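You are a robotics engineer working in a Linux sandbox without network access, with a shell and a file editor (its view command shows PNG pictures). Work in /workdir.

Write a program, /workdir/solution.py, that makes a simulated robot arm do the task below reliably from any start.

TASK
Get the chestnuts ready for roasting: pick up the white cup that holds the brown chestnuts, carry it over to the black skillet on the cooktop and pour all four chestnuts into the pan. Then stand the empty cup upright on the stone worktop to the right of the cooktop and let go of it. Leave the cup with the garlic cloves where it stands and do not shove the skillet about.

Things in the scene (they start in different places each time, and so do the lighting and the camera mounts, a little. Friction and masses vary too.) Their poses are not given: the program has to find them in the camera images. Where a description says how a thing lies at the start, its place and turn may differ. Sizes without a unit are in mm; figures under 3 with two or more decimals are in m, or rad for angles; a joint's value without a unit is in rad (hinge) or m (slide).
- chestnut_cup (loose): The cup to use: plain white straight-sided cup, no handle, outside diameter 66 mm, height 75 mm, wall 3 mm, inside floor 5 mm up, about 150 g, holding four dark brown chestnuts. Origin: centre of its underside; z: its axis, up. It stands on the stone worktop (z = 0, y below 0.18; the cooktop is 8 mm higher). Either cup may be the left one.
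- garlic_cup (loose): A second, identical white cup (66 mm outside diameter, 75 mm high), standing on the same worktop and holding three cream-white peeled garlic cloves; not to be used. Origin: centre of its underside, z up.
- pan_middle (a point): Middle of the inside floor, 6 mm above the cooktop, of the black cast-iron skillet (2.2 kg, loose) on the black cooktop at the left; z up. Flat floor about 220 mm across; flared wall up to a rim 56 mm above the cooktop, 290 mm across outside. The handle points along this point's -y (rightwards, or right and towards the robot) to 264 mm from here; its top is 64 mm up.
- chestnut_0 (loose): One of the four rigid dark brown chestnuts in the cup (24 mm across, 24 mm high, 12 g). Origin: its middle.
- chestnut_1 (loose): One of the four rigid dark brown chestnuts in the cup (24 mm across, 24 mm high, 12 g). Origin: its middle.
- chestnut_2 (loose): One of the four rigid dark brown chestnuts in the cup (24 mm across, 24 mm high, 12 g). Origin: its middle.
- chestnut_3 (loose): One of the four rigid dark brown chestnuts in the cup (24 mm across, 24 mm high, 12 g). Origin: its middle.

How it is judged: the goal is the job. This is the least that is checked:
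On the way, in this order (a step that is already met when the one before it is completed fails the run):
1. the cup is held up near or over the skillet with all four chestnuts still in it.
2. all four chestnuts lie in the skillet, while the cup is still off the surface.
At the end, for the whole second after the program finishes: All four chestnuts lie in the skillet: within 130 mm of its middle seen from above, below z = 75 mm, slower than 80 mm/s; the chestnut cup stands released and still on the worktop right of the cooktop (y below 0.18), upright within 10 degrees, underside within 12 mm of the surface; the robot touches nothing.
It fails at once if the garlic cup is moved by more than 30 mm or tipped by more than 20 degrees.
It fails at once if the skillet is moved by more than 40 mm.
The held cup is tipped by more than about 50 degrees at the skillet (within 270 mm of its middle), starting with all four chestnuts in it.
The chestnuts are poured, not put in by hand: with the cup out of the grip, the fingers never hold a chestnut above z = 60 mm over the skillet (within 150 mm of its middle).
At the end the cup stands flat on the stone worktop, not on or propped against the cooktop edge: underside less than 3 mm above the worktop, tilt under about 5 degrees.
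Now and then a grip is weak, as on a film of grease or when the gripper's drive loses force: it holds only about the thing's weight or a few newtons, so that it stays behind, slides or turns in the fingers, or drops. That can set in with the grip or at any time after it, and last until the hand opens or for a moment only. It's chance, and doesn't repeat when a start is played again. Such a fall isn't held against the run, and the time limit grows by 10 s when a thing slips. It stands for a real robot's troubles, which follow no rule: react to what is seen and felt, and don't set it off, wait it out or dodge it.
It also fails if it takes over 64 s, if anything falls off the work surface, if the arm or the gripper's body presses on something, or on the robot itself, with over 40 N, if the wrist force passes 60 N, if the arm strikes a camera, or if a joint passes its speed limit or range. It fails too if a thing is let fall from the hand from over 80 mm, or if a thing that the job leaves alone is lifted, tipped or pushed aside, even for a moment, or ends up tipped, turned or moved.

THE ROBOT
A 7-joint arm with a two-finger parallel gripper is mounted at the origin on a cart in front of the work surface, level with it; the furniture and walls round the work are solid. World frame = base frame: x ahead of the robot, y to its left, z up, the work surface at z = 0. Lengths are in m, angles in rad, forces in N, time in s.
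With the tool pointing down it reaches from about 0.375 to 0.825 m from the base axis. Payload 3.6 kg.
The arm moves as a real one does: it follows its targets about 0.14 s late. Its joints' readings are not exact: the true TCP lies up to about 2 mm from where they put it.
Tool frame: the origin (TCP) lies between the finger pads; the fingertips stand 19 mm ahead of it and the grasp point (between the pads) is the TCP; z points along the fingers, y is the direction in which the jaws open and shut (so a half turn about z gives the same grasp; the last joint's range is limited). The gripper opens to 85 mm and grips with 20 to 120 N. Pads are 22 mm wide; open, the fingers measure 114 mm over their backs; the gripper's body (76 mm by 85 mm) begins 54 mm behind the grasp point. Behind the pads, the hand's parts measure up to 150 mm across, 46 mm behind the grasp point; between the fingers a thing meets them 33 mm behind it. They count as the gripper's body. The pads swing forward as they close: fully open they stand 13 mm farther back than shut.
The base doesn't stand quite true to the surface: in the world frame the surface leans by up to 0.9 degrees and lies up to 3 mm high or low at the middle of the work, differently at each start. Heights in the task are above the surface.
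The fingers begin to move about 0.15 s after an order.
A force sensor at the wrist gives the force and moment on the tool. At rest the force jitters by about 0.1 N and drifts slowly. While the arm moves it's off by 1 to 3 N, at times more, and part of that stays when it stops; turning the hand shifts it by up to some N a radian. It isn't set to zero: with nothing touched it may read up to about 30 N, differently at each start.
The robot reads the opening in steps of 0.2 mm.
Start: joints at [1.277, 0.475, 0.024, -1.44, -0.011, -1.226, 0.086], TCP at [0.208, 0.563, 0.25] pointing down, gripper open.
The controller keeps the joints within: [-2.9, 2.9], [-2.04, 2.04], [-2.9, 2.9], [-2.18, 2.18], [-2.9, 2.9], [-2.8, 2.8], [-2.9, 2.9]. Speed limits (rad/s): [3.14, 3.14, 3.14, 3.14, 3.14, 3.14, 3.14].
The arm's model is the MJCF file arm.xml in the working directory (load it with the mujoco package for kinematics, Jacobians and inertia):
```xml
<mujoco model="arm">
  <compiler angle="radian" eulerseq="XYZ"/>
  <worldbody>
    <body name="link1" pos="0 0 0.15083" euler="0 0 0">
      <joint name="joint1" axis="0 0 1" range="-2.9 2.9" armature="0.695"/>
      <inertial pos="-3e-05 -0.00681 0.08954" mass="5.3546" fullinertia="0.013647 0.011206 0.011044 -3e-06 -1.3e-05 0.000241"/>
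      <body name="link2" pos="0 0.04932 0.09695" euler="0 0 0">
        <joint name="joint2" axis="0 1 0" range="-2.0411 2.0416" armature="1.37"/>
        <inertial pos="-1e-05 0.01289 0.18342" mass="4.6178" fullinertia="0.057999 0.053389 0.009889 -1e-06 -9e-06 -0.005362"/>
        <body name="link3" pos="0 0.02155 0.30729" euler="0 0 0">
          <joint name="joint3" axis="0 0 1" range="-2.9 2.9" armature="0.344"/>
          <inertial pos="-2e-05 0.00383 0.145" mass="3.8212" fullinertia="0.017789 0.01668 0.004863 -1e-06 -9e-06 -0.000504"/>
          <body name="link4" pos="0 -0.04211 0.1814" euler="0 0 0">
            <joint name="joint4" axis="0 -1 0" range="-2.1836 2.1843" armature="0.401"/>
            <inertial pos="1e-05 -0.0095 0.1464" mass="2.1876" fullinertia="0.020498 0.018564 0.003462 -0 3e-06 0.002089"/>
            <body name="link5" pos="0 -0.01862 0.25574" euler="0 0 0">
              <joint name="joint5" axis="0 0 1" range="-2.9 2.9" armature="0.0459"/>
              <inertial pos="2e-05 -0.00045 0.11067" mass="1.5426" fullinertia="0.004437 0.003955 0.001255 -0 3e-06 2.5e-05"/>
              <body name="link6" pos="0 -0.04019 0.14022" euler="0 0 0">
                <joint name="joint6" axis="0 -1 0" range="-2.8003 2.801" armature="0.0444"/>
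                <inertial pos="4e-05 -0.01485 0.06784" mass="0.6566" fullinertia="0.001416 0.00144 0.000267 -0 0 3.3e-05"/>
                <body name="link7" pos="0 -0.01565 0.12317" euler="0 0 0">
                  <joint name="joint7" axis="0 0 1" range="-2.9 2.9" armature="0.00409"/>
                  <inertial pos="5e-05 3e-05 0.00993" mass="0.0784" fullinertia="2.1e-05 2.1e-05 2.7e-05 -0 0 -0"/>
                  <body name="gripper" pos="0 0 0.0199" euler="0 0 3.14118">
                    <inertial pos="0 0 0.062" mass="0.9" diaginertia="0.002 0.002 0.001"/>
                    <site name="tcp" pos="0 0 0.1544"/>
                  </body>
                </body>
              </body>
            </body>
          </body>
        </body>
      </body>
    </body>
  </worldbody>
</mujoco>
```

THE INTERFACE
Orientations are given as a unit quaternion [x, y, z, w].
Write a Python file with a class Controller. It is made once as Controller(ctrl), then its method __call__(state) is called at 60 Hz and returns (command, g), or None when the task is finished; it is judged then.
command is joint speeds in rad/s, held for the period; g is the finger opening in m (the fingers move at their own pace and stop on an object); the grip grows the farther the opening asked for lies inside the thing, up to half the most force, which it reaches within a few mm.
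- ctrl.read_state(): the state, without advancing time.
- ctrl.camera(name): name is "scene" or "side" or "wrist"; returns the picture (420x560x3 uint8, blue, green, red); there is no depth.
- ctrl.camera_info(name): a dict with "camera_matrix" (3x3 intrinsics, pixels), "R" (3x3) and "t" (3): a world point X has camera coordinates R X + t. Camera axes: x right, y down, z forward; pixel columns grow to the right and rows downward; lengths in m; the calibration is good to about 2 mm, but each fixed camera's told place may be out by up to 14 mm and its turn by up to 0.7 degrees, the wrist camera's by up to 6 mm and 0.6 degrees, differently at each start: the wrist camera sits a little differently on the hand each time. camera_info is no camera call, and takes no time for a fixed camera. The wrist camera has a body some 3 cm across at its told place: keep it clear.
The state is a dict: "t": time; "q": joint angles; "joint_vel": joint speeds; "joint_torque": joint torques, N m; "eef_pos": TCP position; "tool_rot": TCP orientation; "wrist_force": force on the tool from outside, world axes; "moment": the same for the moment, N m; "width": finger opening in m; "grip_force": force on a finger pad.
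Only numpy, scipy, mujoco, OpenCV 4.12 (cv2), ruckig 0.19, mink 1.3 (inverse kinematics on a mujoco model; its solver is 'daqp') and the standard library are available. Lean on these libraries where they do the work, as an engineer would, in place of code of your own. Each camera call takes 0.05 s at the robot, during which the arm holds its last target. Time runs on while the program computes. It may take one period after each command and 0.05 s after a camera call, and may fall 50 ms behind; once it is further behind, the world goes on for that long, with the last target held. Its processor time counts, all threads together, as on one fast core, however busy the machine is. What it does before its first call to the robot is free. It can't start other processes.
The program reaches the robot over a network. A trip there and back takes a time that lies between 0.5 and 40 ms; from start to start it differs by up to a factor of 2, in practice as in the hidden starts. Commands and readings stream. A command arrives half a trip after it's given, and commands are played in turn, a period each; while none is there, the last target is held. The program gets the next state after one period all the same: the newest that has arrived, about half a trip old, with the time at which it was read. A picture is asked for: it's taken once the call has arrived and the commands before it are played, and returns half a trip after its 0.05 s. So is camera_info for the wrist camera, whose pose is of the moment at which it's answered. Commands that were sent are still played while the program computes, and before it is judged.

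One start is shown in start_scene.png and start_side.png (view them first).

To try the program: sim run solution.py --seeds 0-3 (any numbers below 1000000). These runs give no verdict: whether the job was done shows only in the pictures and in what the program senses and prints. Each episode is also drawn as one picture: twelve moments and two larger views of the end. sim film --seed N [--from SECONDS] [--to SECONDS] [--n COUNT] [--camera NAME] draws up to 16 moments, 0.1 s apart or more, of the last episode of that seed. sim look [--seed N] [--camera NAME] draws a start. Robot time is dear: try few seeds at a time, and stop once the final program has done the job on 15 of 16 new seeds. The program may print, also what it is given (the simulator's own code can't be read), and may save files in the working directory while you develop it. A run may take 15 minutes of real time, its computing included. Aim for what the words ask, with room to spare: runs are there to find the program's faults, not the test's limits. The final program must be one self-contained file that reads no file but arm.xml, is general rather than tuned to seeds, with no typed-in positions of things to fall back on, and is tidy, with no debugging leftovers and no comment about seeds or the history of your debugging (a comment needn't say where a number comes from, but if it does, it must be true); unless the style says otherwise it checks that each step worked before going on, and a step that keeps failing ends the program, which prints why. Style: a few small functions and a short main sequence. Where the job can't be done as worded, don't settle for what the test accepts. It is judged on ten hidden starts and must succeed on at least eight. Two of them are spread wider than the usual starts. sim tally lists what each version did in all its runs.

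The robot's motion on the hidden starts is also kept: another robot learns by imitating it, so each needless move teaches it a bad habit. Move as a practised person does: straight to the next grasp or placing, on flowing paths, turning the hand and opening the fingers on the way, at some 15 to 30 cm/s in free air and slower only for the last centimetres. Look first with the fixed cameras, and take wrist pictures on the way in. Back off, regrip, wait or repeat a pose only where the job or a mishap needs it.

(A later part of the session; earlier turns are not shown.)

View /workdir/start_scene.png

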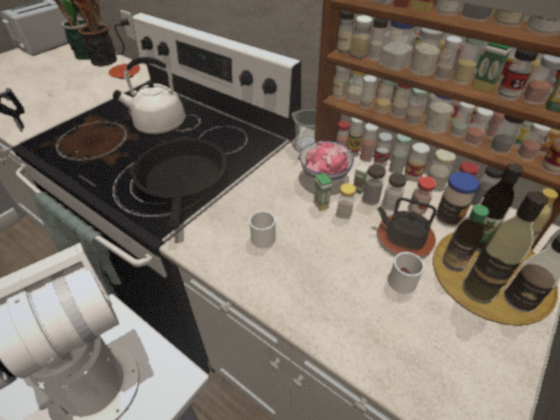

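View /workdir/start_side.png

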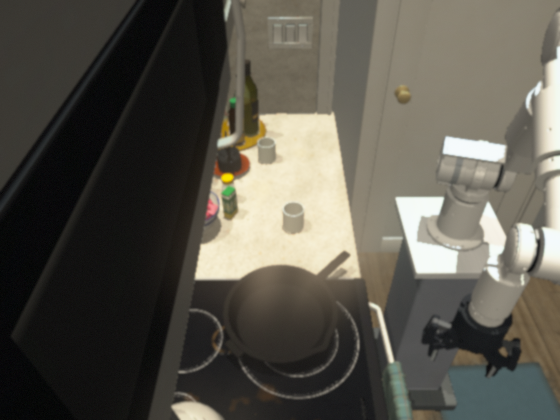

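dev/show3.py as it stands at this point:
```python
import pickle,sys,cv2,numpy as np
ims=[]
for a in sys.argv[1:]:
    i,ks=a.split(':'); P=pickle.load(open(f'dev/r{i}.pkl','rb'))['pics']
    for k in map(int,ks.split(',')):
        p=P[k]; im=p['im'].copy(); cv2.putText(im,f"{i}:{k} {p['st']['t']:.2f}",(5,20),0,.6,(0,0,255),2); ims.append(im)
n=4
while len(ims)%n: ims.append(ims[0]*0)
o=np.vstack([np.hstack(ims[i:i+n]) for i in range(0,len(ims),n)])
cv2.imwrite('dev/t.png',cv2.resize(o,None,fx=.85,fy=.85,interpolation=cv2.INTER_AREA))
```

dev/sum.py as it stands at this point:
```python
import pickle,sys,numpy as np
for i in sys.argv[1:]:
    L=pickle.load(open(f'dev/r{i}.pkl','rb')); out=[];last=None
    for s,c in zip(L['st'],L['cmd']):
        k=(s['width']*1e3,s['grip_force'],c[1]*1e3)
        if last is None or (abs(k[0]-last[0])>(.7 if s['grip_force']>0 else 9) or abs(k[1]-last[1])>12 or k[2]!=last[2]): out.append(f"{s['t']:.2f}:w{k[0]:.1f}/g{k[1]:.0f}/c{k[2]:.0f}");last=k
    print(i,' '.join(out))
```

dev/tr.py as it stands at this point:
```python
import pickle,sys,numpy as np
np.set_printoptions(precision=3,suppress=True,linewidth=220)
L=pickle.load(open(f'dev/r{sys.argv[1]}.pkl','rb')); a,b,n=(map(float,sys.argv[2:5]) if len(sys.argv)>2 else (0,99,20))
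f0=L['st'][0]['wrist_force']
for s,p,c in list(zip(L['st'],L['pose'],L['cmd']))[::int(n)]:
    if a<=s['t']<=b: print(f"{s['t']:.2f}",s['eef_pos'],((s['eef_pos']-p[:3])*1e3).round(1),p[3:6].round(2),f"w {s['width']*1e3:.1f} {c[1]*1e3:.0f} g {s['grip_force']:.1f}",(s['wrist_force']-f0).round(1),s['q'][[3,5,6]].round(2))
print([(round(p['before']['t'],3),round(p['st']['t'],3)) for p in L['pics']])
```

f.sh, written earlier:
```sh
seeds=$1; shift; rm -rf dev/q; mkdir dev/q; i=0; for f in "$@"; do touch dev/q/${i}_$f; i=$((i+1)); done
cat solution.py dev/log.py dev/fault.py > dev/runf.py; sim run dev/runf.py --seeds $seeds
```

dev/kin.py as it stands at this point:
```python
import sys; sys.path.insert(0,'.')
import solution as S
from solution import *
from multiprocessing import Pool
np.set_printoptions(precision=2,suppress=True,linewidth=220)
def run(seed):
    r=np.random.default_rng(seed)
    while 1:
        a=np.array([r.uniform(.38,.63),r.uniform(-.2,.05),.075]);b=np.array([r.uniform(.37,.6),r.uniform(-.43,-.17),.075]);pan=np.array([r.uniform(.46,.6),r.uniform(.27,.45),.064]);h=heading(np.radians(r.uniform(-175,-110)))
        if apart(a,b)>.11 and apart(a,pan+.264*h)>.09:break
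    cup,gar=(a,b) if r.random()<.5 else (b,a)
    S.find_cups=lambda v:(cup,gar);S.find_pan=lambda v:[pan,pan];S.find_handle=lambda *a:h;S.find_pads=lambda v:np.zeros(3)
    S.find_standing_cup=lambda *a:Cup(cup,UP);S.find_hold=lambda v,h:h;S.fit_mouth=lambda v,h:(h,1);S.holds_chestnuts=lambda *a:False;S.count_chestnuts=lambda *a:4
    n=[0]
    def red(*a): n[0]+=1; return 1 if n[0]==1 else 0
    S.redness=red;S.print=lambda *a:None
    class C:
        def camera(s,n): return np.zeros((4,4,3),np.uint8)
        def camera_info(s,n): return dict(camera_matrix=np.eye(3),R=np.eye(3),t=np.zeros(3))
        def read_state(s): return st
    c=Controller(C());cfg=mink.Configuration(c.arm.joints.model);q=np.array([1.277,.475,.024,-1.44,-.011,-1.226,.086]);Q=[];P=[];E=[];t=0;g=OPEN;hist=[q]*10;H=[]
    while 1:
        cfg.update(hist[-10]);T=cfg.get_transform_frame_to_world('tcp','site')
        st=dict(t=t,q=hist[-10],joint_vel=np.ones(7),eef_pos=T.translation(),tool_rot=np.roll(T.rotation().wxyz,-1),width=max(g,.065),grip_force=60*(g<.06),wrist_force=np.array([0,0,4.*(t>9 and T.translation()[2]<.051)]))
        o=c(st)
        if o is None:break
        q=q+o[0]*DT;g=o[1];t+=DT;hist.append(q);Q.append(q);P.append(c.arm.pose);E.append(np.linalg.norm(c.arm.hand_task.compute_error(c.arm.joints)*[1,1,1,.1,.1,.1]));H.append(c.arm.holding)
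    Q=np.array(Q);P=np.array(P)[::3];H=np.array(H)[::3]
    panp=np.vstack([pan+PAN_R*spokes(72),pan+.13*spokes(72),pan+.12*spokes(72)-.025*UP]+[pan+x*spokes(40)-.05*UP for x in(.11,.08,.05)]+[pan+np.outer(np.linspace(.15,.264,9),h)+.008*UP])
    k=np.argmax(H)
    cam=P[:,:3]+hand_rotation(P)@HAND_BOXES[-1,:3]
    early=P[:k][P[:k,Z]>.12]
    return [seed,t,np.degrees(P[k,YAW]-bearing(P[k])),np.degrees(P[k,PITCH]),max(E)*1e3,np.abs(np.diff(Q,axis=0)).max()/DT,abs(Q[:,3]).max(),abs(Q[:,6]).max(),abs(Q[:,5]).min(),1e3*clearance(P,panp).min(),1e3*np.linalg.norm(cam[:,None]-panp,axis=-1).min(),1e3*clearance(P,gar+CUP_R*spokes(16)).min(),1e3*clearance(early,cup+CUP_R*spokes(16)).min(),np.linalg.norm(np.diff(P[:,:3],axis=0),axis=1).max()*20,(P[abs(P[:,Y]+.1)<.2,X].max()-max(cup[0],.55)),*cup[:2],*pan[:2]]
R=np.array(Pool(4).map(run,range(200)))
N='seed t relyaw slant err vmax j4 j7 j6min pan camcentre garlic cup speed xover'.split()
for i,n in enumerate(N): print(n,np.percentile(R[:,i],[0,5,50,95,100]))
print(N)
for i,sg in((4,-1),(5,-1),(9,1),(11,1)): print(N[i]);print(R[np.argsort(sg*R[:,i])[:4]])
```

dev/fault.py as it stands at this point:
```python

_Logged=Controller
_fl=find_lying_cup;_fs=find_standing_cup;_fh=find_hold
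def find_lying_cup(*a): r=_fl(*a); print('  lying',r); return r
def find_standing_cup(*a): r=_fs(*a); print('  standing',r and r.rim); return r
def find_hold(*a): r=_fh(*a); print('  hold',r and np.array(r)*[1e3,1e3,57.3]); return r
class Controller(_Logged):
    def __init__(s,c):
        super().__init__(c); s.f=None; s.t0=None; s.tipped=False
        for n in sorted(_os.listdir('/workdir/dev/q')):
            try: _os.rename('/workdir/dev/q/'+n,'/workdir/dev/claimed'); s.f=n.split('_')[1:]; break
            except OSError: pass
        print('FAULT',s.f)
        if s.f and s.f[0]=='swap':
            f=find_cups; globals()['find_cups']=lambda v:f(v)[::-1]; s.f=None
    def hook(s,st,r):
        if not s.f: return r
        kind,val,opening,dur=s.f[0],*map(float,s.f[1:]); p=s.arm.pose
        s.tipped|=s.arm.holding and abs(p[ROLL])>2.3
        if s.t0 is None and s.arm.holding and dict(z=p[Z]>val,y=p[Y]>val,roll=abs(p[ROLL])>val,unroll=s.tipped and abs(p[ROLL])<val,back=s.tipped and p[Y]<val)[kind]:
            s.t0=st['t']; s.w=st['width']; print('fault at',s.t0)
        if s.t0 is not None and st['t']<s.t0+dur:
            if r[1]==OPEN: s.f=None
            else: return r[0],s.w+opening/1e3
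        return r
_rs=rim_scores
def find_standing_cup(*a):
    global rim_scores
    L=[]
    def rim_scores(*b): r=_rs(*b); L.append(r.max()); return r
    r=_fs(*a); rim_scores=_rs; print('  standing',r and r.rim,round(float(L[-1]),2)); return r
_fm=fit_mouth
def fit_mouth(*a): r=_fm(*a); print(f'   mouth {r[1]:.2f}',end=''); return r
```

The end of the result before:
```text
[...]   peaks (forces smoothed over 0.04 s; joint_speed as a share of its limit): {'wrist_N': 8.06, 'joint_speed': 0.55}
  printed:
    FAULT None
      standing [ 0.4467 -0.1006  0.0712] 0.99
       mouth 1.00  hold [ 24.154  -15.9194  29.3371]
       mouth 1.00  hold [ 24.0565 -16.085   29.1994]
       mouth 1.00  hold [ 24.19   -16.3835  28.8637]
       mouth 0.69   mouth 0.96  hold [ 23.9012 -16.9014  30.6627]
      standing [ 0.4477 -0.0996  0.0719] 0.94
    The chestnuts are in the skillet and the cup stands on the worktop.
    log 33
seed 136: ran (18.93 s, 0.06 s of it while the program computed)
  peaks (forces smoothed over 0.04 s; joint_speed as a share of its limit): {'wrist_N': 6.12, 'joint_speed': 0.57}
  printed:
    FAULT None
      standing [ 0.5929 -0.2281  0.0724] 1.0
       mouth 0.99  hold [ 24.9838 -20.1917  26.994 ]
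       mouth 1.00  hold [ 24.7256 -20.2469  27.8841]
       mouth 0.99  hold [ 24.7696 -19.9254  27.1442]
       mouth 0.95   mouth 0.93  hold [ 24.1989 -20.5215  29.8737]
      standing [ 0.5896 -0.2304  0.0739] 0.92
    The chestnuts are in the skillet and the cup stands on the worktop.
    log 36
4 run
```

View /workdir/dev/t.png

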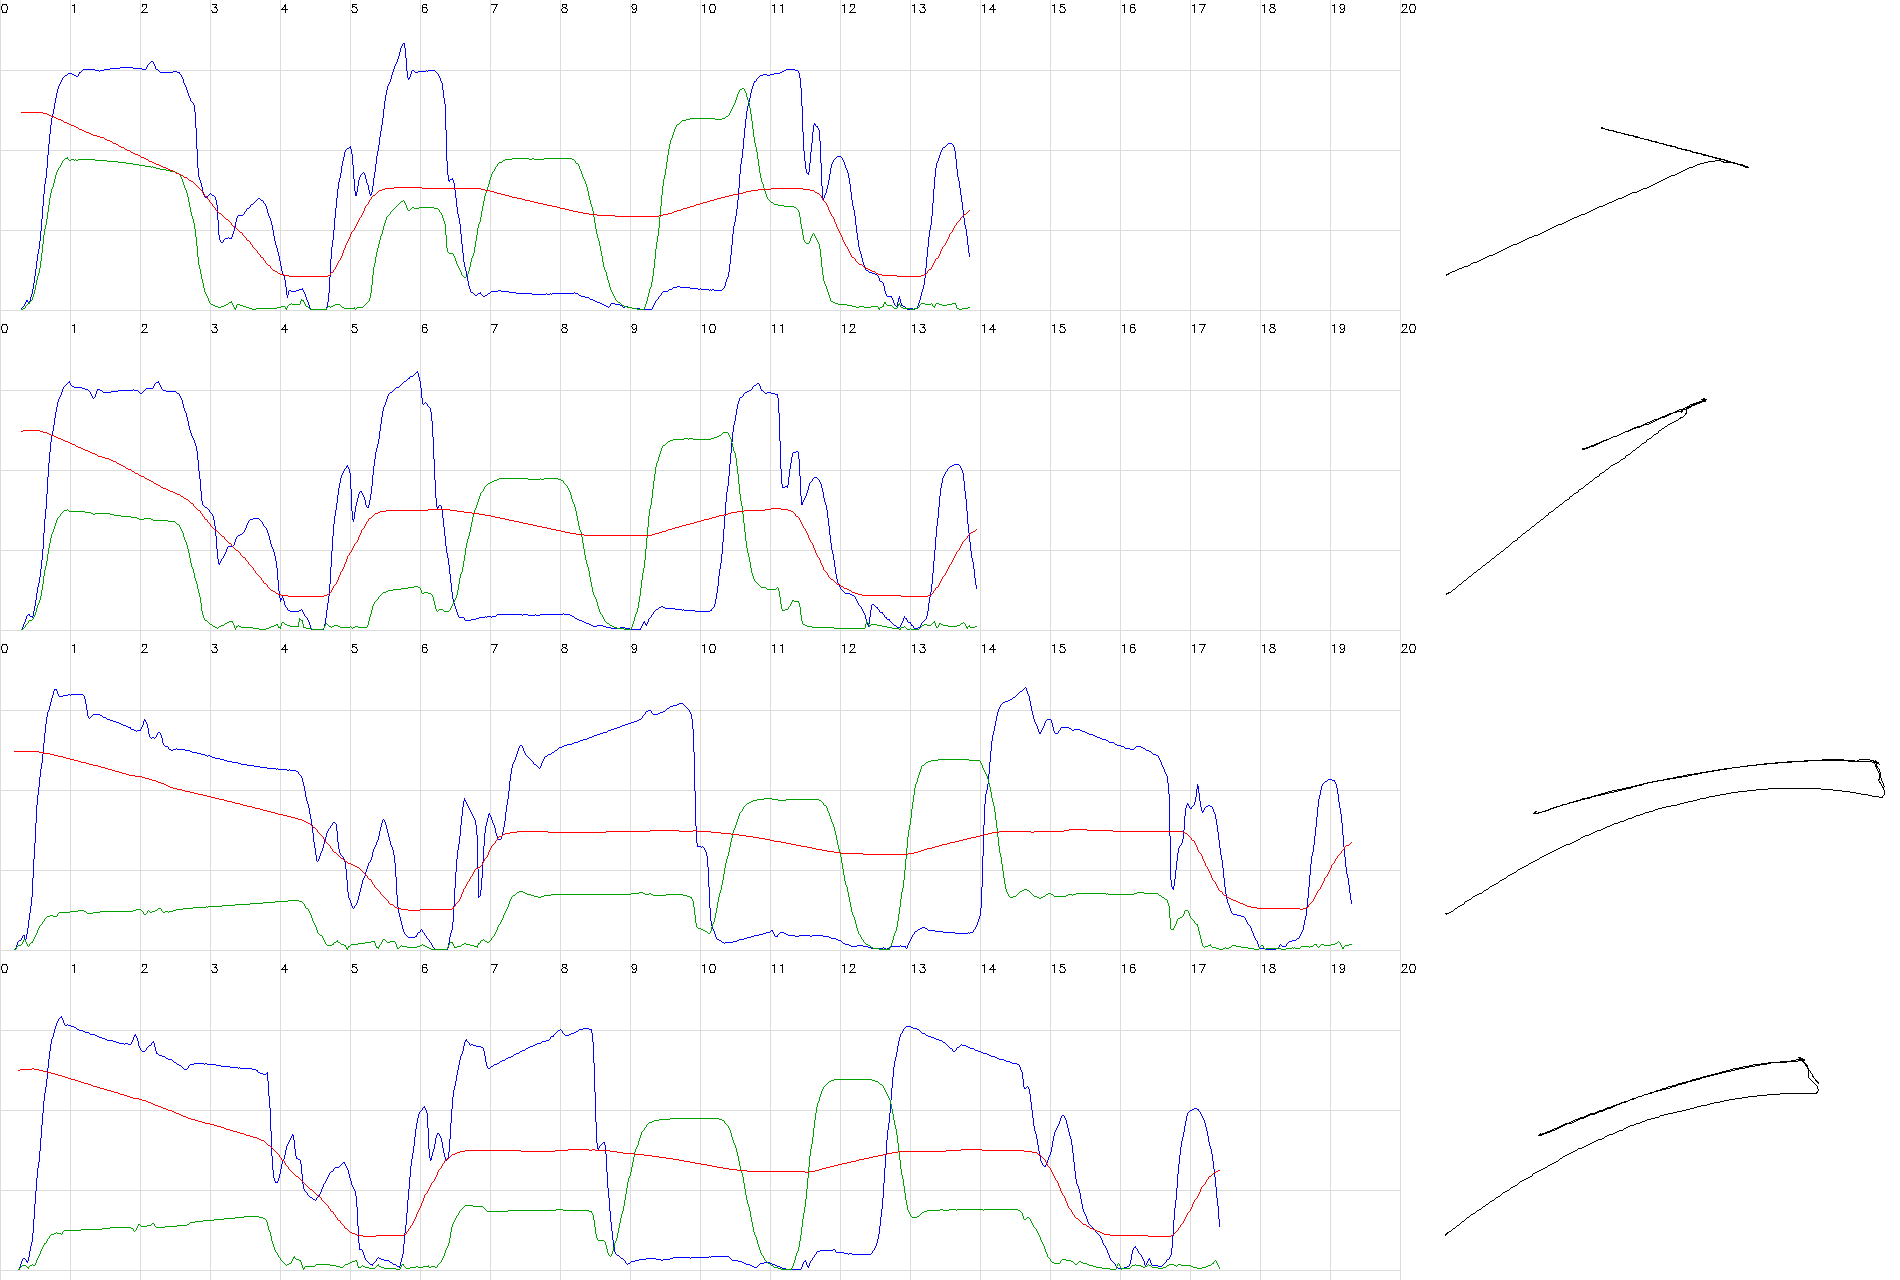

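```bash
cd /workdir; python - <<'E'
s=open('dev/kin.py').read()
s=s.replace("    early=","""    cyl=[(.69,-.08,.024,.11),(.70,-.16,.023,.1),(.72,-.32,.06,.075),(.72,-.32,.03,.14),(.70,-.245,.012,.09),(.81,-.03,.09,.1),(.68,-.55,.04,.3),(.70,-.45,.03,.2)]
    cl=np.vstack([np.r_[x,y,z]+rr*spokes(12) for x,y,rr,hh in cyl for z in (hh,hh/2)])
    cupc=min(np.hypot(np.maximum(apart(P[H],np.array(c[:2]))-c[2]-.036,0),np.maximum(P[H][:,Z]-.048-c[3],0)).min() for c in cyl)
    early=""").replace(",*cup[:2],*pan[:2]]",",1e3*clearance(P,cl).min(),1e3*cupc,*cup[:2],*pan[:2]]").replace("xover'","xover handcl cupcl'").replace("((4,-1),(5,-1),(9,1),(11,1))","((15,1),(16,1))").replace("[:4]]","[:8]][:,[0,2,14,15,16,17,18,19,20]]").replace("range(200)","range(300)")
open('dev/kin.py','w').write(s)
E
OMP_NUM_THREADS=1 python dev/kin.py | tail -22; python dev/show3.py 34:3,4,5,9
```

View /workdir/dev/t.png

```text
xover [-0.15 -0.09 -0.01  0.02  0.05]
handcl [ -5.75  12.51  70.76 146.73 196.85]
cupcl [  3.3   31.76 100.93 212.51 271.01]
['seed', 't', 'relyaw', 'slant', 'err', 'vmax', 'j4', 'j7', 'j6min', 'pan', 'camcentre', 'garlic', 'cup', 'speed', 'xover', 'handcl', 'cupcl']
handcl
[[101.   -59.69   0.    -5.75  17.42   0.62  -0.11   0.5    0.44]
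 [268.   -59.69   0.    -3.54   8.13   0.62  -0.07   0.58   0.4 ]
 [ 93.   -59.7    0.    -3.51   3.3    0.63  -0.06   0.55   0.28]
 [  4.   -59.68   0.    -2.59  12.78   0.62  -0.07   0.55   0.34]
 [205.   -59.68   0.    -0.78  28.55   0.61  -0.14   0.52   0.29]
 [126.   -59.68   0.     0.87  13.87   0.62  -0.07   0.47   0.29]
 [ 79.   -59.69   0.     1.05  22.87   0.61  -0.18   0.47   0.29]
 [119.    49.72   0.     1.94  34.98   0.62  -0.02   0.57   0.27]]
cupcl
[[ 93.   -59.7    0.    -3.51   3.3    0.63  -0.06   0.55   0.28]
 [268.   -59.69   0.    -3.54   8.13   0.62  -0.07   0.58   0.4 ]
 [218.   -59.69   0.     9.43   8.29   0.63  -0.05   0.48   0.32]
 [  4.   -59.68   0.    -2.59  12.78   0.62  -0.07   0.55   0.34]
 [126.   -59.68   0.     0.87  13.87   0.62  -0.07   0.47   0.29]
 [106.    49.75   0.    16.96  15.71   0.63  -0.19   0.6    0.29]
 [101.   -59.69   0.    -5.75  17.42   0.62  -0.11   0.5    0.44]
 [149.   -59.69   0.    30.96  18.11   0.63  -0.03   0.48   0.44]]
```

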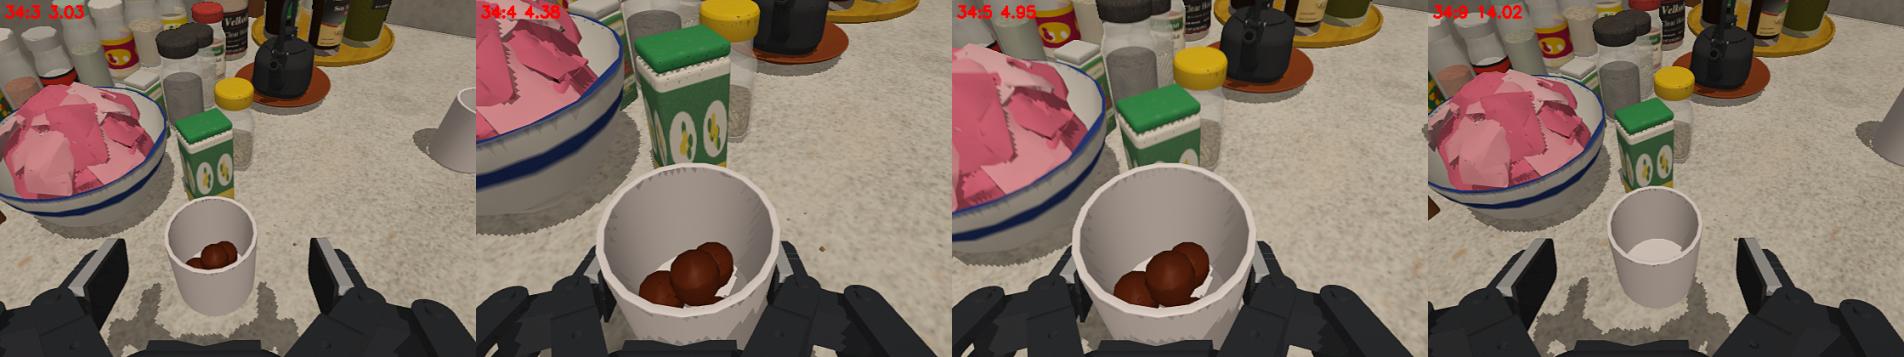

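```bash
cd /workdir; sed -n '/# -* the job/,$p' solution.py; awk 'length>120{print FILENAME": "FNR": "length}' solution.py; wc -l solution.py
```

```bash
cd /workdir; python - <<'E'
s=open('dev/fault.py').read()
s=s.replace("            else: return r[0],s.w+opening/1e3","            elif st['grip_force']<.3 and opening<2 and st['t']>s.t0+.5: s.f=None\n            else: return r[0],s.w+opening/1e3")
open('dev/fault.py','w').write(s)
E
bash dev/f.sh 30-35 z_0_3_0.8 roll_2.0_2.2_0.3 roll_1.7_2.0_0.25 roll_2.3_3_0.4 z_0.06_2.5_0.08 unroll_1.0_2.2_0.12 | grep -v drawn
```

```text
# ---------------------------------------------------------------- the job

class Kitchen:
    """What is known of the scene, first from the fixed cameras."""

    def __init__(self, arm):
        views = [arm.fixed_view('scene'), arm.fixed_view('side')]
        rim, self.garlic = find_cups(views[0])
        middles = find_pan(views)
        self.pan, self.handle = np.mean(middles, 0), find_handle(views, middles)
        self.cup = Cup(rim, UP)   # where the chestnut cup was last seen; None if it has to be looked for
        self.home = None          # where its rim was when it was first taken
        self.hold = None
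        self.poured = False

    def obstacles(self):
        garlic = self.garlic + CUP_R * spokes(12)
        handle = self.pan + np.outer(np.linspace(PAN_R, HANDLE_REACH, 6), self.handle) + (HANDLE_Z - PAN_RIM_Z) * UP
        return np.vstack([garlic, garlic - CUP_H / 2 * UP, self.pan + PAN_R * spokes(36), handle])


def is_upright(cup):
    return cup.axis[Z] > 0.5


def backed_off(pose, share=1.):
    return moved(pose, share * (0.085 * UP - 0.068 * hand_rotation(pose)[:, 2] * [1, 1, 0]))


def swing(arm, goal):
    """Start towards goal; by way of pointing straight down where the wrist would else pass its singularity."""
    if hand_side(goal) != hand_side(arm.goal) or max(goal[PITCH], arm.goal[PITCH]) > 1.4:
        if abs(arm.goal[PITCH] - np.pi / 2) > 0.01:
            arm.go(np.r_[arm.goal[:2], LOOK_Z, arm.goal[YAW], np.pi / 2, 0, 0])
        yield from arm.until()
        # Pointing down, yaw and roll are the same turn: start with the goal's yaw and let the roll unwind.
        change = goal[YAW] - bearing(goal) + bearing(arm.goal) - arm.goal[YAW]
        arm.goal = arm.goal + [0, 0, 0, change, 0, change, 0]
    halfway = (arm.goal + goal) / 2
    outwards = 1.1 * max(-spare_reach(halfway), 0) * heading(bearing(wrist_point(halfway)))
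    arm.go(goal, turn=1.3, bow=moved(np.zeros(7), outwards))


def search(arm, kitchen):
    """Look down from above the hand for a cup that fell or isn't where it was thought to be."""
    lost = arm.goal
    arm.go(moved(lost, (LOOK_Z - lost[Z]) * UP))
    yield from arm.until(0.4)
    for x, y in ((0, 0), (-0.13, 0), (-0.05, -0.14), (-0.05, 0.14)):
        near = np.array([np.clip(lost[X] + x, 0.4, 0.6), lost[Y] + y, LOOK_Z])
        arm.go(np.r_[near, lost[YAW], np.pi / 2, 0, 0], turn=1.6)
        yield from arm.until()
        yield from arm.wait(0.2)
        view = arm.wrist_view()
        for find in (find_standing_cup, find_lying_cup):
            kitchen.cup = find(view, near, 0.16, kitchen.pan, kitchen.garlic)
            if kitchen.cup:
                return
    raise Failure('the cup is not to be seen standing or lying near the hand')


def approach(arm, kitchen):
    """Bring the open hand close to the cup and look at it on the way in. Returns the grasp pose."""
    for _ in range(3):
        if kitchen.cup is None:
            yield from search(arm, kitchen)
        cup = kitchen.cup
        if is_upright(cup):
            yaw, slant = choose_stance(cup.rim, kitchen.obstacles(), SLANTS)
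            pitch, find, middle = slant, find_standing_cup, cup.rim
        else:
            turn = np.clip(bearing(Rotation.from_rotvec(-bearing(cup.rim) * UP).apply(cup.axis)), -2.6, 2.6)
            yaw, slant = bearing(cup.rim) + turn, SLANTS[0]
            pitch, find, middle = slant + np.pi / 2, find_lying_cup, cup.rim - CUP_H / 2 * cup.axis
        kitchen.hold = planned_hold(slant)
        grasp = hand_pose(cup.rim, kitchen.hold, yaw, pitch)
        yield from swing(arm, backed_off(grasp, 1.35))
        yield from arm.until(0.45)
        arm.go(backed_off(grasp, 0.7), speed=0.16)
        yield from arm.until(0.3)
        view = arm.wrist_view()
        seen = kitchen.cup = find(view, middle, 0.05, kitchen.pan, kitchen.garlic)
        if seen is None or seen.axis @ cup.axis < 0.95:
            continue
        if kitchen.home is None and is_upright(seen):
            error = (seen.rim - cup.rim) * [1, 1, 0]   # the scene camera's; the skillet was seen by two cameras
            kitchen.garlic, kitchen.pan = kitchen.garlic + error, kitchen.pan + error / 2
            if redness(view, seen.rim, spokes(64)) < BROWN:
                kitchen.cup, kitchen.garlic = Cup(kitchen.garlic, UP), seen.rim
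                continue
        grasp = hand_pose(seen.rim, kitchen.hold, yaw, pitch)
        if is_upright(seen):
            return grasp
        inwards = unit(np.cross(UP, seen.axis) * (np.cross(UP, seen.axis) @ (kitchen.pan - seen.rim)))
        return moved(grasp, 0.004 * (inwards + UP))   # a fallen cup tends to lie against the skillet's wall
    raise Failure('no cup with chestnuts could be made out from close by')


def check_grip(arm, kitchen):
    """Measure anew how the cup sits in the hand. True if the grip is firm and the cup has not shifted."""
    before, now = kitchen.hold, find_hold(arm.hand_view(), kitchen.hold)
    kitchen.hold = now or before
    return bool(now and arm.state['grip_force'] > FIRM_GRIP
                and np.hypot(now.x - before.x, now.z - before.z) < 0.009 and abs(now.slant - before.slant) < 0.18)


def pick_up(arm, kitchen):
    """Take the cup and lift it. True if it came up firmly held."""
    grasp = yield from approach(arm, kitchen)
    arm.go(backed_off(grasp, 0.7), ramp=0.25)   # line up before the fingers reach the rim
    arm.go(grasp, speed=0.14 if is_upright(kitchen.cup) else 0.06)
    if (yield from arm.until(0.05, guard=10)):
        if np.linalg.norm(arm.goal[:3] - grasp[:3]) > 0.013:
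            raise Mishap('the hand met something on its way to the cup')
        grasp = arm.goal
    arm.opening = SQUEEZE
    yield from arm.wait(0.7, lambda state: state['grip_force'] > FIRM_GRIP)
    yield from arm.wait(0.05)
    hold = find_hold(arm.hand_view(), kitchen.hold) or kitchen.hold
    if arm.state['grip_force'] < FIRM_GRIP or arm.state['width'] < EMPTY_WIDTH:
        raise Mishap('the fingers did not get a firm grip')
    arm.holding, kitchen.hold = True, hold
    rim = grasp[:3] + hand_rotation(grasp) @ [hold.x, 0, hold.z]
    if kitchen.home is None:
        kitchen.home = rim
    arm.go(moved(grasp, (CARRY_Z - rim[Z]) * UP), speed=0.22)
    yield from arm.until(0.42)
    return check_grip(arm, kitchen)


def pour(arm, kitchen):
    """Carry the cup to the skillet and, if it is still firmly held, tip it until it is empty."""
    side = hand_side(arm.goal)
    yaw = bearing(kitchen.pan) + side * 1.25
    rim = np.r_[kitchen.pan[:2], CARRY_Z] + 0.072 * heading(yaw + side * 0.6)   # they fall back towards the hand
    over = hand_pose(rim, kitchen.hold, yaw, kitchen.hold.slant)
    yield from swing(arm, over)
    yield from arm.until(0.3)
    if not check_grip(arm, kitchen):
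        return
    flat = np.clip(np.radians(35) - 0.7 * kitchen.hold.slant, 0.1, 0.3)
    for pitch, roll in ((flat, 148), (0.1, 162), (0.1, 135), (0.05, 168)):
        tipped = np.r_[over[:PITCH], pitch, side * np.radians(roll), over[SWIVEL]]
        camera = hand_rotation(tipped) @ HAND_BOXES[-1, :3]
        tipped[Z] = max(PAN_RIM_Z + 0.02 - camera[Z], 0.118)
        arm.go(tipped, ramp=0.7)
        yield from arm.until()
        yield from arm.wait(0.25)
        view = arm.hand_view()
        seated = fit_mouth(view, kitchen.hold)[1] > SEATED
        kitchen.poured = seated and not holds_chestnuts(view, kitchen.hold)
        if kitchen.poured or not seated:
            break
    arm.go(over, turn=1.9)
    yield from arm.until(0.7 if seated else 0)
    if not seated:
        check_grip(arm, kitchen)


def put_down(arm, kitchen):
    """Stand the cup where it was first taken, let go, back off and see that it stands. True if it looks empty."""
    def standing():
        return hand_pose(kitchen.home, kitchen.hold, yaw, np.clip(kitchen.hold.slant, 0.35, 2.1))

    yaw, _ = choose_stance(kitchen.home, kitchen.obstacles(), [max(kitchen.hold.slant, 0.35)], hand_side(arm.goal))
    yield from swing(arm, moved(standing(), (CARRY_Z - kitchen.home[Z]) * UP))
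    yield from arm.until(0.42)
    hold = find_hold(arm.hand_view(), kitchen.hold)
    kitchen.hold = hold or kitchen.hold
    free = arm.state['wrist_force'][Z]
    arm.go(moved(standing(), (0.012 if hold else 0.05) * UP), speed=0.2)
    touched = yield from arm.until(0.25, guard=10)
    if not touched:
        arm.go(standing(), speed=0.04, ramp=0.3)
        touched = yield from arm.until(guard=8)
        yield from arm.wait(0.2, lambda state: state['wrist_force'][Z] - free > 3)
    if not touched and arm.state['wrist_force'][Z] - free < 2:
        arm.go(moved(standing(), -0.015 * UP), speed=0.015, ramp=0.1)
        yield from arm.until(guard=3)
    kitchen.cup = Cup(kitchen.home, UP)
    yield from arm.let_go()
    arm.go(backed_off(arm.goal), speed=0.2)
    yield from arm.until()
    view = arm.wrist_view()
    kitchen.cup = find_standing_cup(view, kitchen.home, 0.05, kitchen.pan, kitchen.garlic)
    if kitchen.cup is None:
        raise Mishap('the cup does not stand where it was put')
    return redness(view, kitchen.cup.rim, spokes(64)) < BROWN


def recover(arm, kitchen):
    """Open the hand and draw it back. A cup lost away from where it stood has to be looked for."""
    arm.halt()
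    if kitchen.cup and (apart(arm.pose, kitchen.cup.rim) > 0.05 or not is_upright(kitchen.cup)):
        kitchen.cup = None
    yield from arm.let_go()
    if arm.goal[Z] < 0.1:
        arm.go(backed_off(arm.goal), speed=0.2)
        yield from arm.until(0.2)


def job(arm):
    arm.begin()
    kitchen = Kitchen(arm)
    for _ in range(5):
        try:
            firm = yield from pick_up(arm, kitchen)
            if firm and not kitchen.poured:
                yield from pour(arm, kitchen)
            empty = yield from put_down(arm, kitchen)
            count = count_chestnuts(arm.fixed_view('side'), kitchen.pan)
            if empty and count >= 4:
                print('The chestnuts are in the skillet and the cup stands on the worktop.')
                return
            if empty and kitchen.poured:
                raise Failure(f'the cup is empty and put down, but only {count} chestnuts show in the skillet')
            kitchen.poured = False
            print('The cup shifted in the fingers or did not empty: taking it anew.')
        except Mishap as reason:
            print(f'At {arm.state["t"]:.1f} s {reason}: trying again.')
            yield from recover(arm, kitchen)
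    raise Failure('five tries with the cup all went wrong')


class Controller:
    def __init__(self, ctrl):
        self.arm = Arm(ctrl)
        self.job = job(self.arm)

    def __call__(self, state):
        self.arm.state = state
        try:
            next(self.job)
        except StopIteration:
            return None
        except Failure as reason:
            print(f'Giving up: {reason}.')
            return None
        return self.arm.command()
solution.py: 342: 124
704 solution.py
```

```text
seed 30: ran (18.97 s, 0.12 s of it while the program computed)
  peaks (forces smoothed over 0.04 s; joint_speed as a share of its limit): {'wrist_N': 9.08, 'joint_speed': 0.55}
  printed:
    FAULT ['roll', '1.7', '2.0', '0.25']
      standing [ 0.57   -0.1266  0.0742] 1.0
       mouth 1.00  hold [ 24.466  -18.8098  29.3887]
       mouth 0.66   mouth 0.94  hold [-4.7778 -3.5135 23.0786]
    At 5.3 s the cup slipped out of the fingers: trying again.
      standing [ 0.5715 -0.1266  0.0741] 1.0
       mouth 1.00  hold [ 24.2384 -18.7539  29.5085]
       mouth 1.00  hold [ 24.5408 -19.3169  29.1096]
       mouth 1.00  hold [ 24.6373 -19.4913  29.0576]
    fault at 11.425
       mouth 0.91   mouth 1.00  hold [ 23.5838 -21.1787  33.5775]
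      standing [ 0.5699 -0.1251  0.0759] 1.0
    The chestnuts are in the skillet and the cup stands on the worktop.
    log 39
seed 31: ran (20.71 s, 0.19 s of it while the program computed)
  peaks (forces smoothed over 0.04 s; joint_speed as a share of its limit): {'wrist_N': 4.99, 'joint_speed': 0.55}
  printed:
    FAULT ['z', '0', '3', '0.8']
      standing [ 0.5823 -0.2024  0.0726] 1.0
       mouth 1.00  hold [ 25.7727 -19.2181  27.1709]
    fault at 4.8917
       mouth 0.68   mouth 0.96  hold [-6.3471 -2.121  26.5363]
       mouth 0.57   mouth 0.65  hold None
    At 5.9 s the cup slipped out of the fingers: trying again.
      standing [ 0.5831 -0.2007  0.0726] 1.0
       mouth 1.00  hold [ 24.9895 -18.8075  28.1321]
       mouth 1.00  hold [ 24.1723 -17.6117  29.2727]
       mouth 1.00  hold [ 24.9442 -18.7378  28.0007]
       mouth 0.81   mouth 0.93  hold [ 24.8155 -18.9778  28.706 ]
      standing [ 0.5805 -0.2008  0.0742] 0.97
    The chestnuts are in the skillet and the cup stands on the worktop.
    log 37
seed 32: ran (28.78 s, 0.78 s of it while the program computed)
  peaks (forces smoothed over 0.04 s; joint_speed as a share of its limit): {'wrist_N': 8.02, 'joint_speed': 0.57}
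  printed:
    FAULT ['roll', '2.3', '3', '0.4']
      standing [ 0.6017 -0.0434  0.0696] 0.97
       mouth 0.95  hold [ 27.79   -22.6638  28.0547]
       mouth 0.95  hold [ 28.5899 -23.448   27.3616]
       mouth 0.92  hold [ 27.928  -22.5966  28.1079]
    fault at 8.0083
       mouth 0.69At 8.8 s the cup slipped out of the fingers: trying again.
      standing None 0.5
      lying Cup(rim=array([0.5266, 0.3655, 0.0434]), axis=array([-0.3595,  0.9331,  0.    ]))
      lying Cup(rim=array([0.5286, 0.3529, 0.0438]), axis=array([-0.3624,  0.932 ,  0.    ]))
       mouth 0.75   mouth 0.77  hold [ 24.3337 -20.1556  29.8033]
       mouth 0.76   mouth 0.76  hold [ 24.2161 -19.2135  31.0876]
       mouth 0.96  hold [ 24.3143 -18.7328  27.296 ]
       mouth 0.80   mouth 0.88  hold [ 24.0973 -19.0235  28.4612]
      standing [ 0.5988 -0.044   0.0756] 0.85
    The chestnuts are in the skillet and the cup stands on the worktop.
    log 38
seed 33: ran (35.71 s, 0.54 s of it while the program computed)
  peaks (forces smoothed over 0.04 s; joint_speed as a share of its limit): {'wrist_N': 7.93, 'joint_speed': 0.67}
  printed:
    FAULT ['roll', '2.0', '2.2', '0.3']
      standing [ 0.5933 -0.0257  0.07  ] 1.0
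       mouth 1.00  hold [ 24.4633 -18.7252  28.5339]
       mouth 1.00  hold [ 24.5925 -18.9404  28.2257]
       mouth 1.00  hold [ 24.7731 -19.2211  27.9747]
    fault at 7.775
       mouth 0.54   mouth 0.56   mouth 0.86  hold [  8.7969 -20.305    5.0312]
       mouth 0.92  hold [  8.1483 -18.1535   4.9507]
      standing None 0.53
    At 15.7 s the cup does not stand where it was put: trying again.
      standing None 0.46
      lying Cup(rim=array([ 0.5852, -0.0023,  0.0266]), axis=array([-0.4975,  0.8675,  0.    ]))
      lying Cup(rim=array([ 0.5909, -0.0106,  0.0287]), axis=array([-0.4946,  0.8691,  0.    ]))
       mouth 0.90  hold [ 24.6498 -18.0514  28.0054]
       mouth 0.91  hold [ 24.4473 -17.2937  29.2191]
       mouth 0.99  hold [ 24.3862 -16.3676  28.5694]
       mouth 0.81   mouth 1.00  hold [ 24.7503 -16.8113  28.6322]
      standing [ 0.5923 -0.0243  0.0716] 0.98
    The chestnuts are in the skillet and the cup stands on the worktop.
    log 40
seed 34: ran (25.53 s, 0.22 s of it while the program computed)
  peaks (forces smoothed over 0.04 s; joint_speed as a share of its limit): {'wrist_N': 5.85, 'joint_speed': 0.58}
  printed:
    FAULT ['z', '0.06', '2.5', '0.08']
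      standing [ 0.514  -0.279   0.0714] 0.99
       mouth 1.00  hold [ 24.6249 -18.9557  27.2532]
    fault at 5.9833
       mouth 0.66   mouth 0.98  hold [-9.0646  3.9732 24.9836]
       mouth 0.95  hold [-11.2233   6.3817  28.9993]
      standing [ 0.5113 -0.2816  0.07  ] 1.0
    The cup shifted in the fingers or did not empty: taking it anew.
      standing [ 0.5108 -0.2819  0.0712] 1.0
       mouth 1.00  hold [ 24.4792 -19.1012  27.3179]
       mouth 1.00  hold [ 24.5211 -19.2179  27.2119]
       mouth 1.00  hold [ 24.5004 -19.1077  27.0686]
       mouth 0.85   mouth 0.95  hold [ 24.2407 -19.3846  28.6532]
      standing [ 0.511  -0.282   0.0721] 0.96
    The chestnuts are in the skillet and the cup stands on the worktop.
    log 41
seed 35: ran (22.05 s, 0.15 s of it while the program computed)
  peaks (forces smoothed over 0.04 s; joint_speed as a share of its limit): {'wrist_N': 6.17, 'joint_speed': 0.73}
  printed:
    FAULT ['unroll', '1.0', '2.2', '0.12']
      standing [ 0.5554 -0.232   0.0739] 1.0
       mouth 0.91  hold [ 24.8436 -17.9363  27.5364]
       mouth 0.68   mouth 0.93  hold [-5.8344 -0.8076 27.0931]
    At 6.3 s the cup slipped out of the fingers: trying again.
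      standing [ 0.5552 -0.233   0.0739] 1.0
       mouth 0.97  hold [ 23.9971 -17.8596  27.6988]
       mouth 0.97  hold [ 23.659  -17.3304  28.1253]
       mouth 1.00  hold [ 24.1298 -18.4311  28.2452]
       mouth 0.96fault at 15.6917
       mouth 0.86  hold [ 23.2287 -19.0455  26.9295]
      standing [ 0.556  -0.2309  0.0754] 0.97
    The chestnuts are in the skillet and the cup stands on the worktop.
    log 42
6 run
```

```bash
cd /workdir; python dev/sum.py 39 42; python dev/show3.py 40:7,8,9,10 39:4,5,6,7; python dev/tr.py 39 4.2 7.4 6
```

View /workdir/dev/t.png

```text
39 0.00:w85.4/g0/c85 4.25:w85.0/g0/c56 4.48:w75.0/g0/c56 4.55:w65.8/g3/c56 4.57:w64.3/g69/c56 4.73:w63.5/g64/c56 4.80:w63.7/g49/c56 4.82:w63.9/g29/c56 4.83:w64.1/g15/c56 5.17:w64.3/g3/c56 5.31:w56.1/g0/c85 5.54:w66.5/g0/c85 5.61:w75.8/g0/c85 5.71:w84.9/g0/c85 7.56:w85.0/g0/c56 7.79:w75.0/g0/c56 7.86:w65.8/g3/c56 7.88:w64.1/g70/c56 11.43:w64.1/g67/c66 11.59:w65.4/g16/c66 11.61:w65.8/g3/c66 11.68:w66.2/g1/c56 11.84:w65.0/g37/c56 11.86:w64.4/g66/c56 15.26:w63.5/g69/c56 15.32:w63.7/g48/c56 15.34:w63.9/g30/c56 15.38:w64.1/g17/c56 15.46:w63.5/g74/c56 16.24:w63.5/g75/c85 16.41:w64.8/g0/c85 16.48:w73.9/g0/c85 16.56:w84.3/g0/c85
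42 0.00:w85.4/g0/c85 5.22:w85.0/g0/c56 5.46:w75.0/g0/c56 5.51:w68.2/g1/c56 5.53:w65.8/g1/c56 5.54:w63.9/g70/c56 5.78:w63.7/g50/c56 5.79:w63.9/g29/c56 5.81:w64.1/g14/c56 6.29:w56.1/g0/c85 6.53:w66.5/g0/c85 6.59:w75.8/g0/c85 6.69:w84.9/g0/c85 8.54:w85.0/g0/c56 8.78:w75.0/g0/c56 8.82:w68.2/g0/c56 8.84:w65.8/g2/c56 8.86:w64.3/g69/c56 15.69:w63.9/g66/c66 15.82:w63.9/g66/c56 15.86:w65.2/g11/c56 15.89:w66.0/g2/c56 15.99:w64.8/g23/c56 16.01:w63.9/g70/c56 19.31:w63.9/g69/c85 19.48:w65.4/g14/c85 19.49:w67.5/g0/c85 19.56:w76.5/g0/c85
4.27 [ 0.569 -0.13   0.047] [-1.6  0.3  1.8] [-1.35  0.49  0.  ] w 85.0 56 g 0.0 [ 0.3 -0.4 -0.1] [-1.97 -0.88  2.81]
4.37 [ 0.57  -0.131  0.045] [-1.2 -0.3 -0.3] [-1.35  0.49  0.  ] w 85.0 56 g 0.0 [0.4 0.4 0.1] [-1.97 -0.88  2.81]
4.47 [ 0.57  -0.131  0.044] [-1.  -0.1 -1. ] [-1.35  0.49  0.  ] w 77.3 56 g 0.0 [ 0.7 -0.4  0.1] [-1.97 -0.88  2.81]
4.57 [ 0.571 -0.13   0.044] [-0.2  0.1 -0.6] [-1.35  0.49  0.  ] w 64.3 56 g 69.0 [ 1.  -3.   5.5] [-1.96 -0.88  2.81]
4.72 [ 0.571 -0.13   0.044] [ 0.4  0.3 -0.8] [-1.35  0.49  0.  ] w 64.3 56 g 66.9 [-0.7 -0.5  3.4] [-1.96 -0.88  2.81]
4.82 [ 0.572 -0.13   0.044] [ 0.7  0.6 -4.2] [-1.35  0.49  0.  ] w 63.9 56 g 28.9 [ 0.2  0.3 -1. ] [-1.96 -0.88  2.81]
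4.92 [ 0.571 -0.13   0.044] [  0.5   0.6 -14.3] [-1.35  0.49  0.  ] w 64.3 56 g 4.7 [ 0.4 -0.2 -1.2] [-1.96 -0.88  2.81]
5.02 [ 0.572 -0.13   0.052] [  1.    0.4 -25. ] [-1.35  0.49  0.  ] w 64.3 56 g 4.5 [ 0.7  0.5 -0.9] [-1.96 -0.89  2.79]
5.12 [ 0.572 -0.131  0.067] [  1.4  -0.1 -31.1] [-1.35  0.49  0.  ] w 64.3 56 g 4.0 [ 0.8 -0.4 -1.5] [-1.96 -0.9   2.76]
5.33 [ 0.572 -0.131  0.103] [ 1.4 -0.1 -8.9] [-1.35  0.49  0.  ] w 56.1 85 g 0.0 [0.5 0.1 0.5] [-1.97 -0.92  2.69]
5.42 [ 0.572 -0.131  0.109] [-0.9  0.   6.8] [-1.35  0.49  0.  ] w 55.9 85 g 0.0 [ 0.3 -0.5  1.5] [-1.97 -0.93  2.68]
5.53 [ 0.571 -0.131  0.108] [-1.3 -0.1  6.1] [-1.35  0.49  0.  ] w 64.3 85 g 0.0 [ 0.6 -0.2 -0.4] [-1.97 -0.93  2.68]
5.62 [ 0.571 -0.131  0.106] [-1.6 -0.1  3.8] [-1.35  0.49  0.  ] w 77.9 85 g 0.0 [ 0.4 -0.2 -0.2] [-1.97 -0.93  2.69]
5.72 [ 0.571 -0.131  0.104] [-1.5 -1.4  1.4] [-1.35  0.49  0.  ] w 85.0 85 g 0.0 [ 0.7 -0.3  0.3] [-1.97 -0.93  2.69]
5.83 [ 0.571 -0.13   0.104] [-0.1 -7.6 -4.1] [-1.36  0.49  0.  ] w 85.0 85 g 0.0 [ 0.4 -0.4 -0.1] [-1.97 -0.93  2.69]
5.92 [ 0.571 -0.126  0.105] [  2.  -18.2 -13.2] [-1.38  0.49  0.  ] w 85.0 85 g 0.0 [ 0.4 -0.4 -0.1] [-1.96 -0.93  2.68]
6.03 [ 0.569 -0.116  0.111] [  3.1 -27.  -21.1] [-1.4   0.49  0.  ] w 85.0 85 g 0.0 [-0.4 -1.2 -0. ] [-1.95 -0.96  2.64]
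6.12 [ 0.567 -0.099  0.123] [  3.9 -28.4 -21.4] [-1.42  0.49  0.  ] w 85.0 85 g 0.0 [ 0.9 -0.9  0.2] [-1.92 -1.    2.6 ]
6.22 [ 0.565 -0.081  0.136] [  3.6 -19.9 -13.1] [-1.43  0.49  0.  ] w 85.0 85 g 0.0 [ 1.2 -0.3  0.1] [-1.89 -1.04  2.56]
6.33 [ 0.564 -0.063  0.144] [ 2.3 -0.7  1. ] [-1.44  0.49  0.  ] w 85.0 85 g 0.0 [0.3 0.7 1.6] [-1.87 -1.08  2.54]
6.42 [ 0.563 -0.059  0.145] [ 0.8 11.3 14. ] [-1.44  0.49  0.  ] w 85.0 85 g 0.0 [ 0.1 -0.   0.7] [-1.86 -1.09  2.53]
6.53 [ 0.564 -0.063  0.139] [ 0.  15.3 20.1] [-1.44  0.49  0.  ] w 85.0 85 g 0.0 [ 0.7  0.4 -0.1] [-1.86 -1.08  2.55]
6.67 [ 0.565 -0.077  0.124] [ 0.7  7.7 14.2] [-1.44  0.49  0.  ] w 85.0 85 g 0.0 [ 0.5 -0.5 -1.3] [-1.86 -1.05  2.57]
6.78 [ 0.565 -0.088  0.116] [-1.3  1.8 12.6] [-1.44  0.49  0.  ] w 85.0 85 g 0.0 [ 0.1 -1.8  0.1] [-1.87 -1.04  2.59]
6.88 [ 0.566 -0.091  0.108] [-1.5  3.  11.1] [-1.44  0.49  0.  ] w 85.0 85 g 0.0 [ 0.4 -0.6 -0.2] [-1.87 -1.03  2.6 ]
6.97 [ 0.567 -0.094  0.101] [-1.2  6.7 13.2] [-1.44  0.49  0.  ] w 85.0 85 g 0.0 [ 0.4 -0.1  0.1] [-1.87 -1.02  2.61]
7.08 [ 0.568 -0.097  0.092] [-1.2 10.8 15.7] [-1.44  0.49  0.  ] w 85.0 85 g 0.0 [0.3 0.3 0.3] [-1.88 -1.    2.63]
7.17 [ 0.569 -0.103  0.082] [-1.2 13.4 16.6] [-1.44  0.49  0.  ] w 85.0 85 g 0.0 [-0.5  0.6 -0.3] [-1.88 -0.98  2.65]
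7.28 [ 0.57  -0.11   0.071] [-1.1 13.7 15.8] [-1.44  0.49  0.  ] w 85.0 85 g 0.0 [ 0.3 -0.6 -0.6] [-1.88 -0.97  2.67]
7.38 [ 0.571 -0.118  0.06 ] [-1.  10.2 12.1] [-1.44  0.49  0.  ] w 85.0 85 g 0.0 [0.9 0.9 0.5] [-1.88 -0.95  2.7 ]
[(0.0, 0.05), (0.05, 0.1), (0.1, 0.15), (3.267, 3.317), (4.617, 4.667), (5.183, 5.242), (6.575, 6.625), (7.925, 7.975), (8.492, 8.542), (9.892, 9.942), (12.625, 12.675), (15.025, 15.075), (17.475, 17.525), (17.525, 17.575), (17.575, 17.625), (17.625, 17.675)]
```

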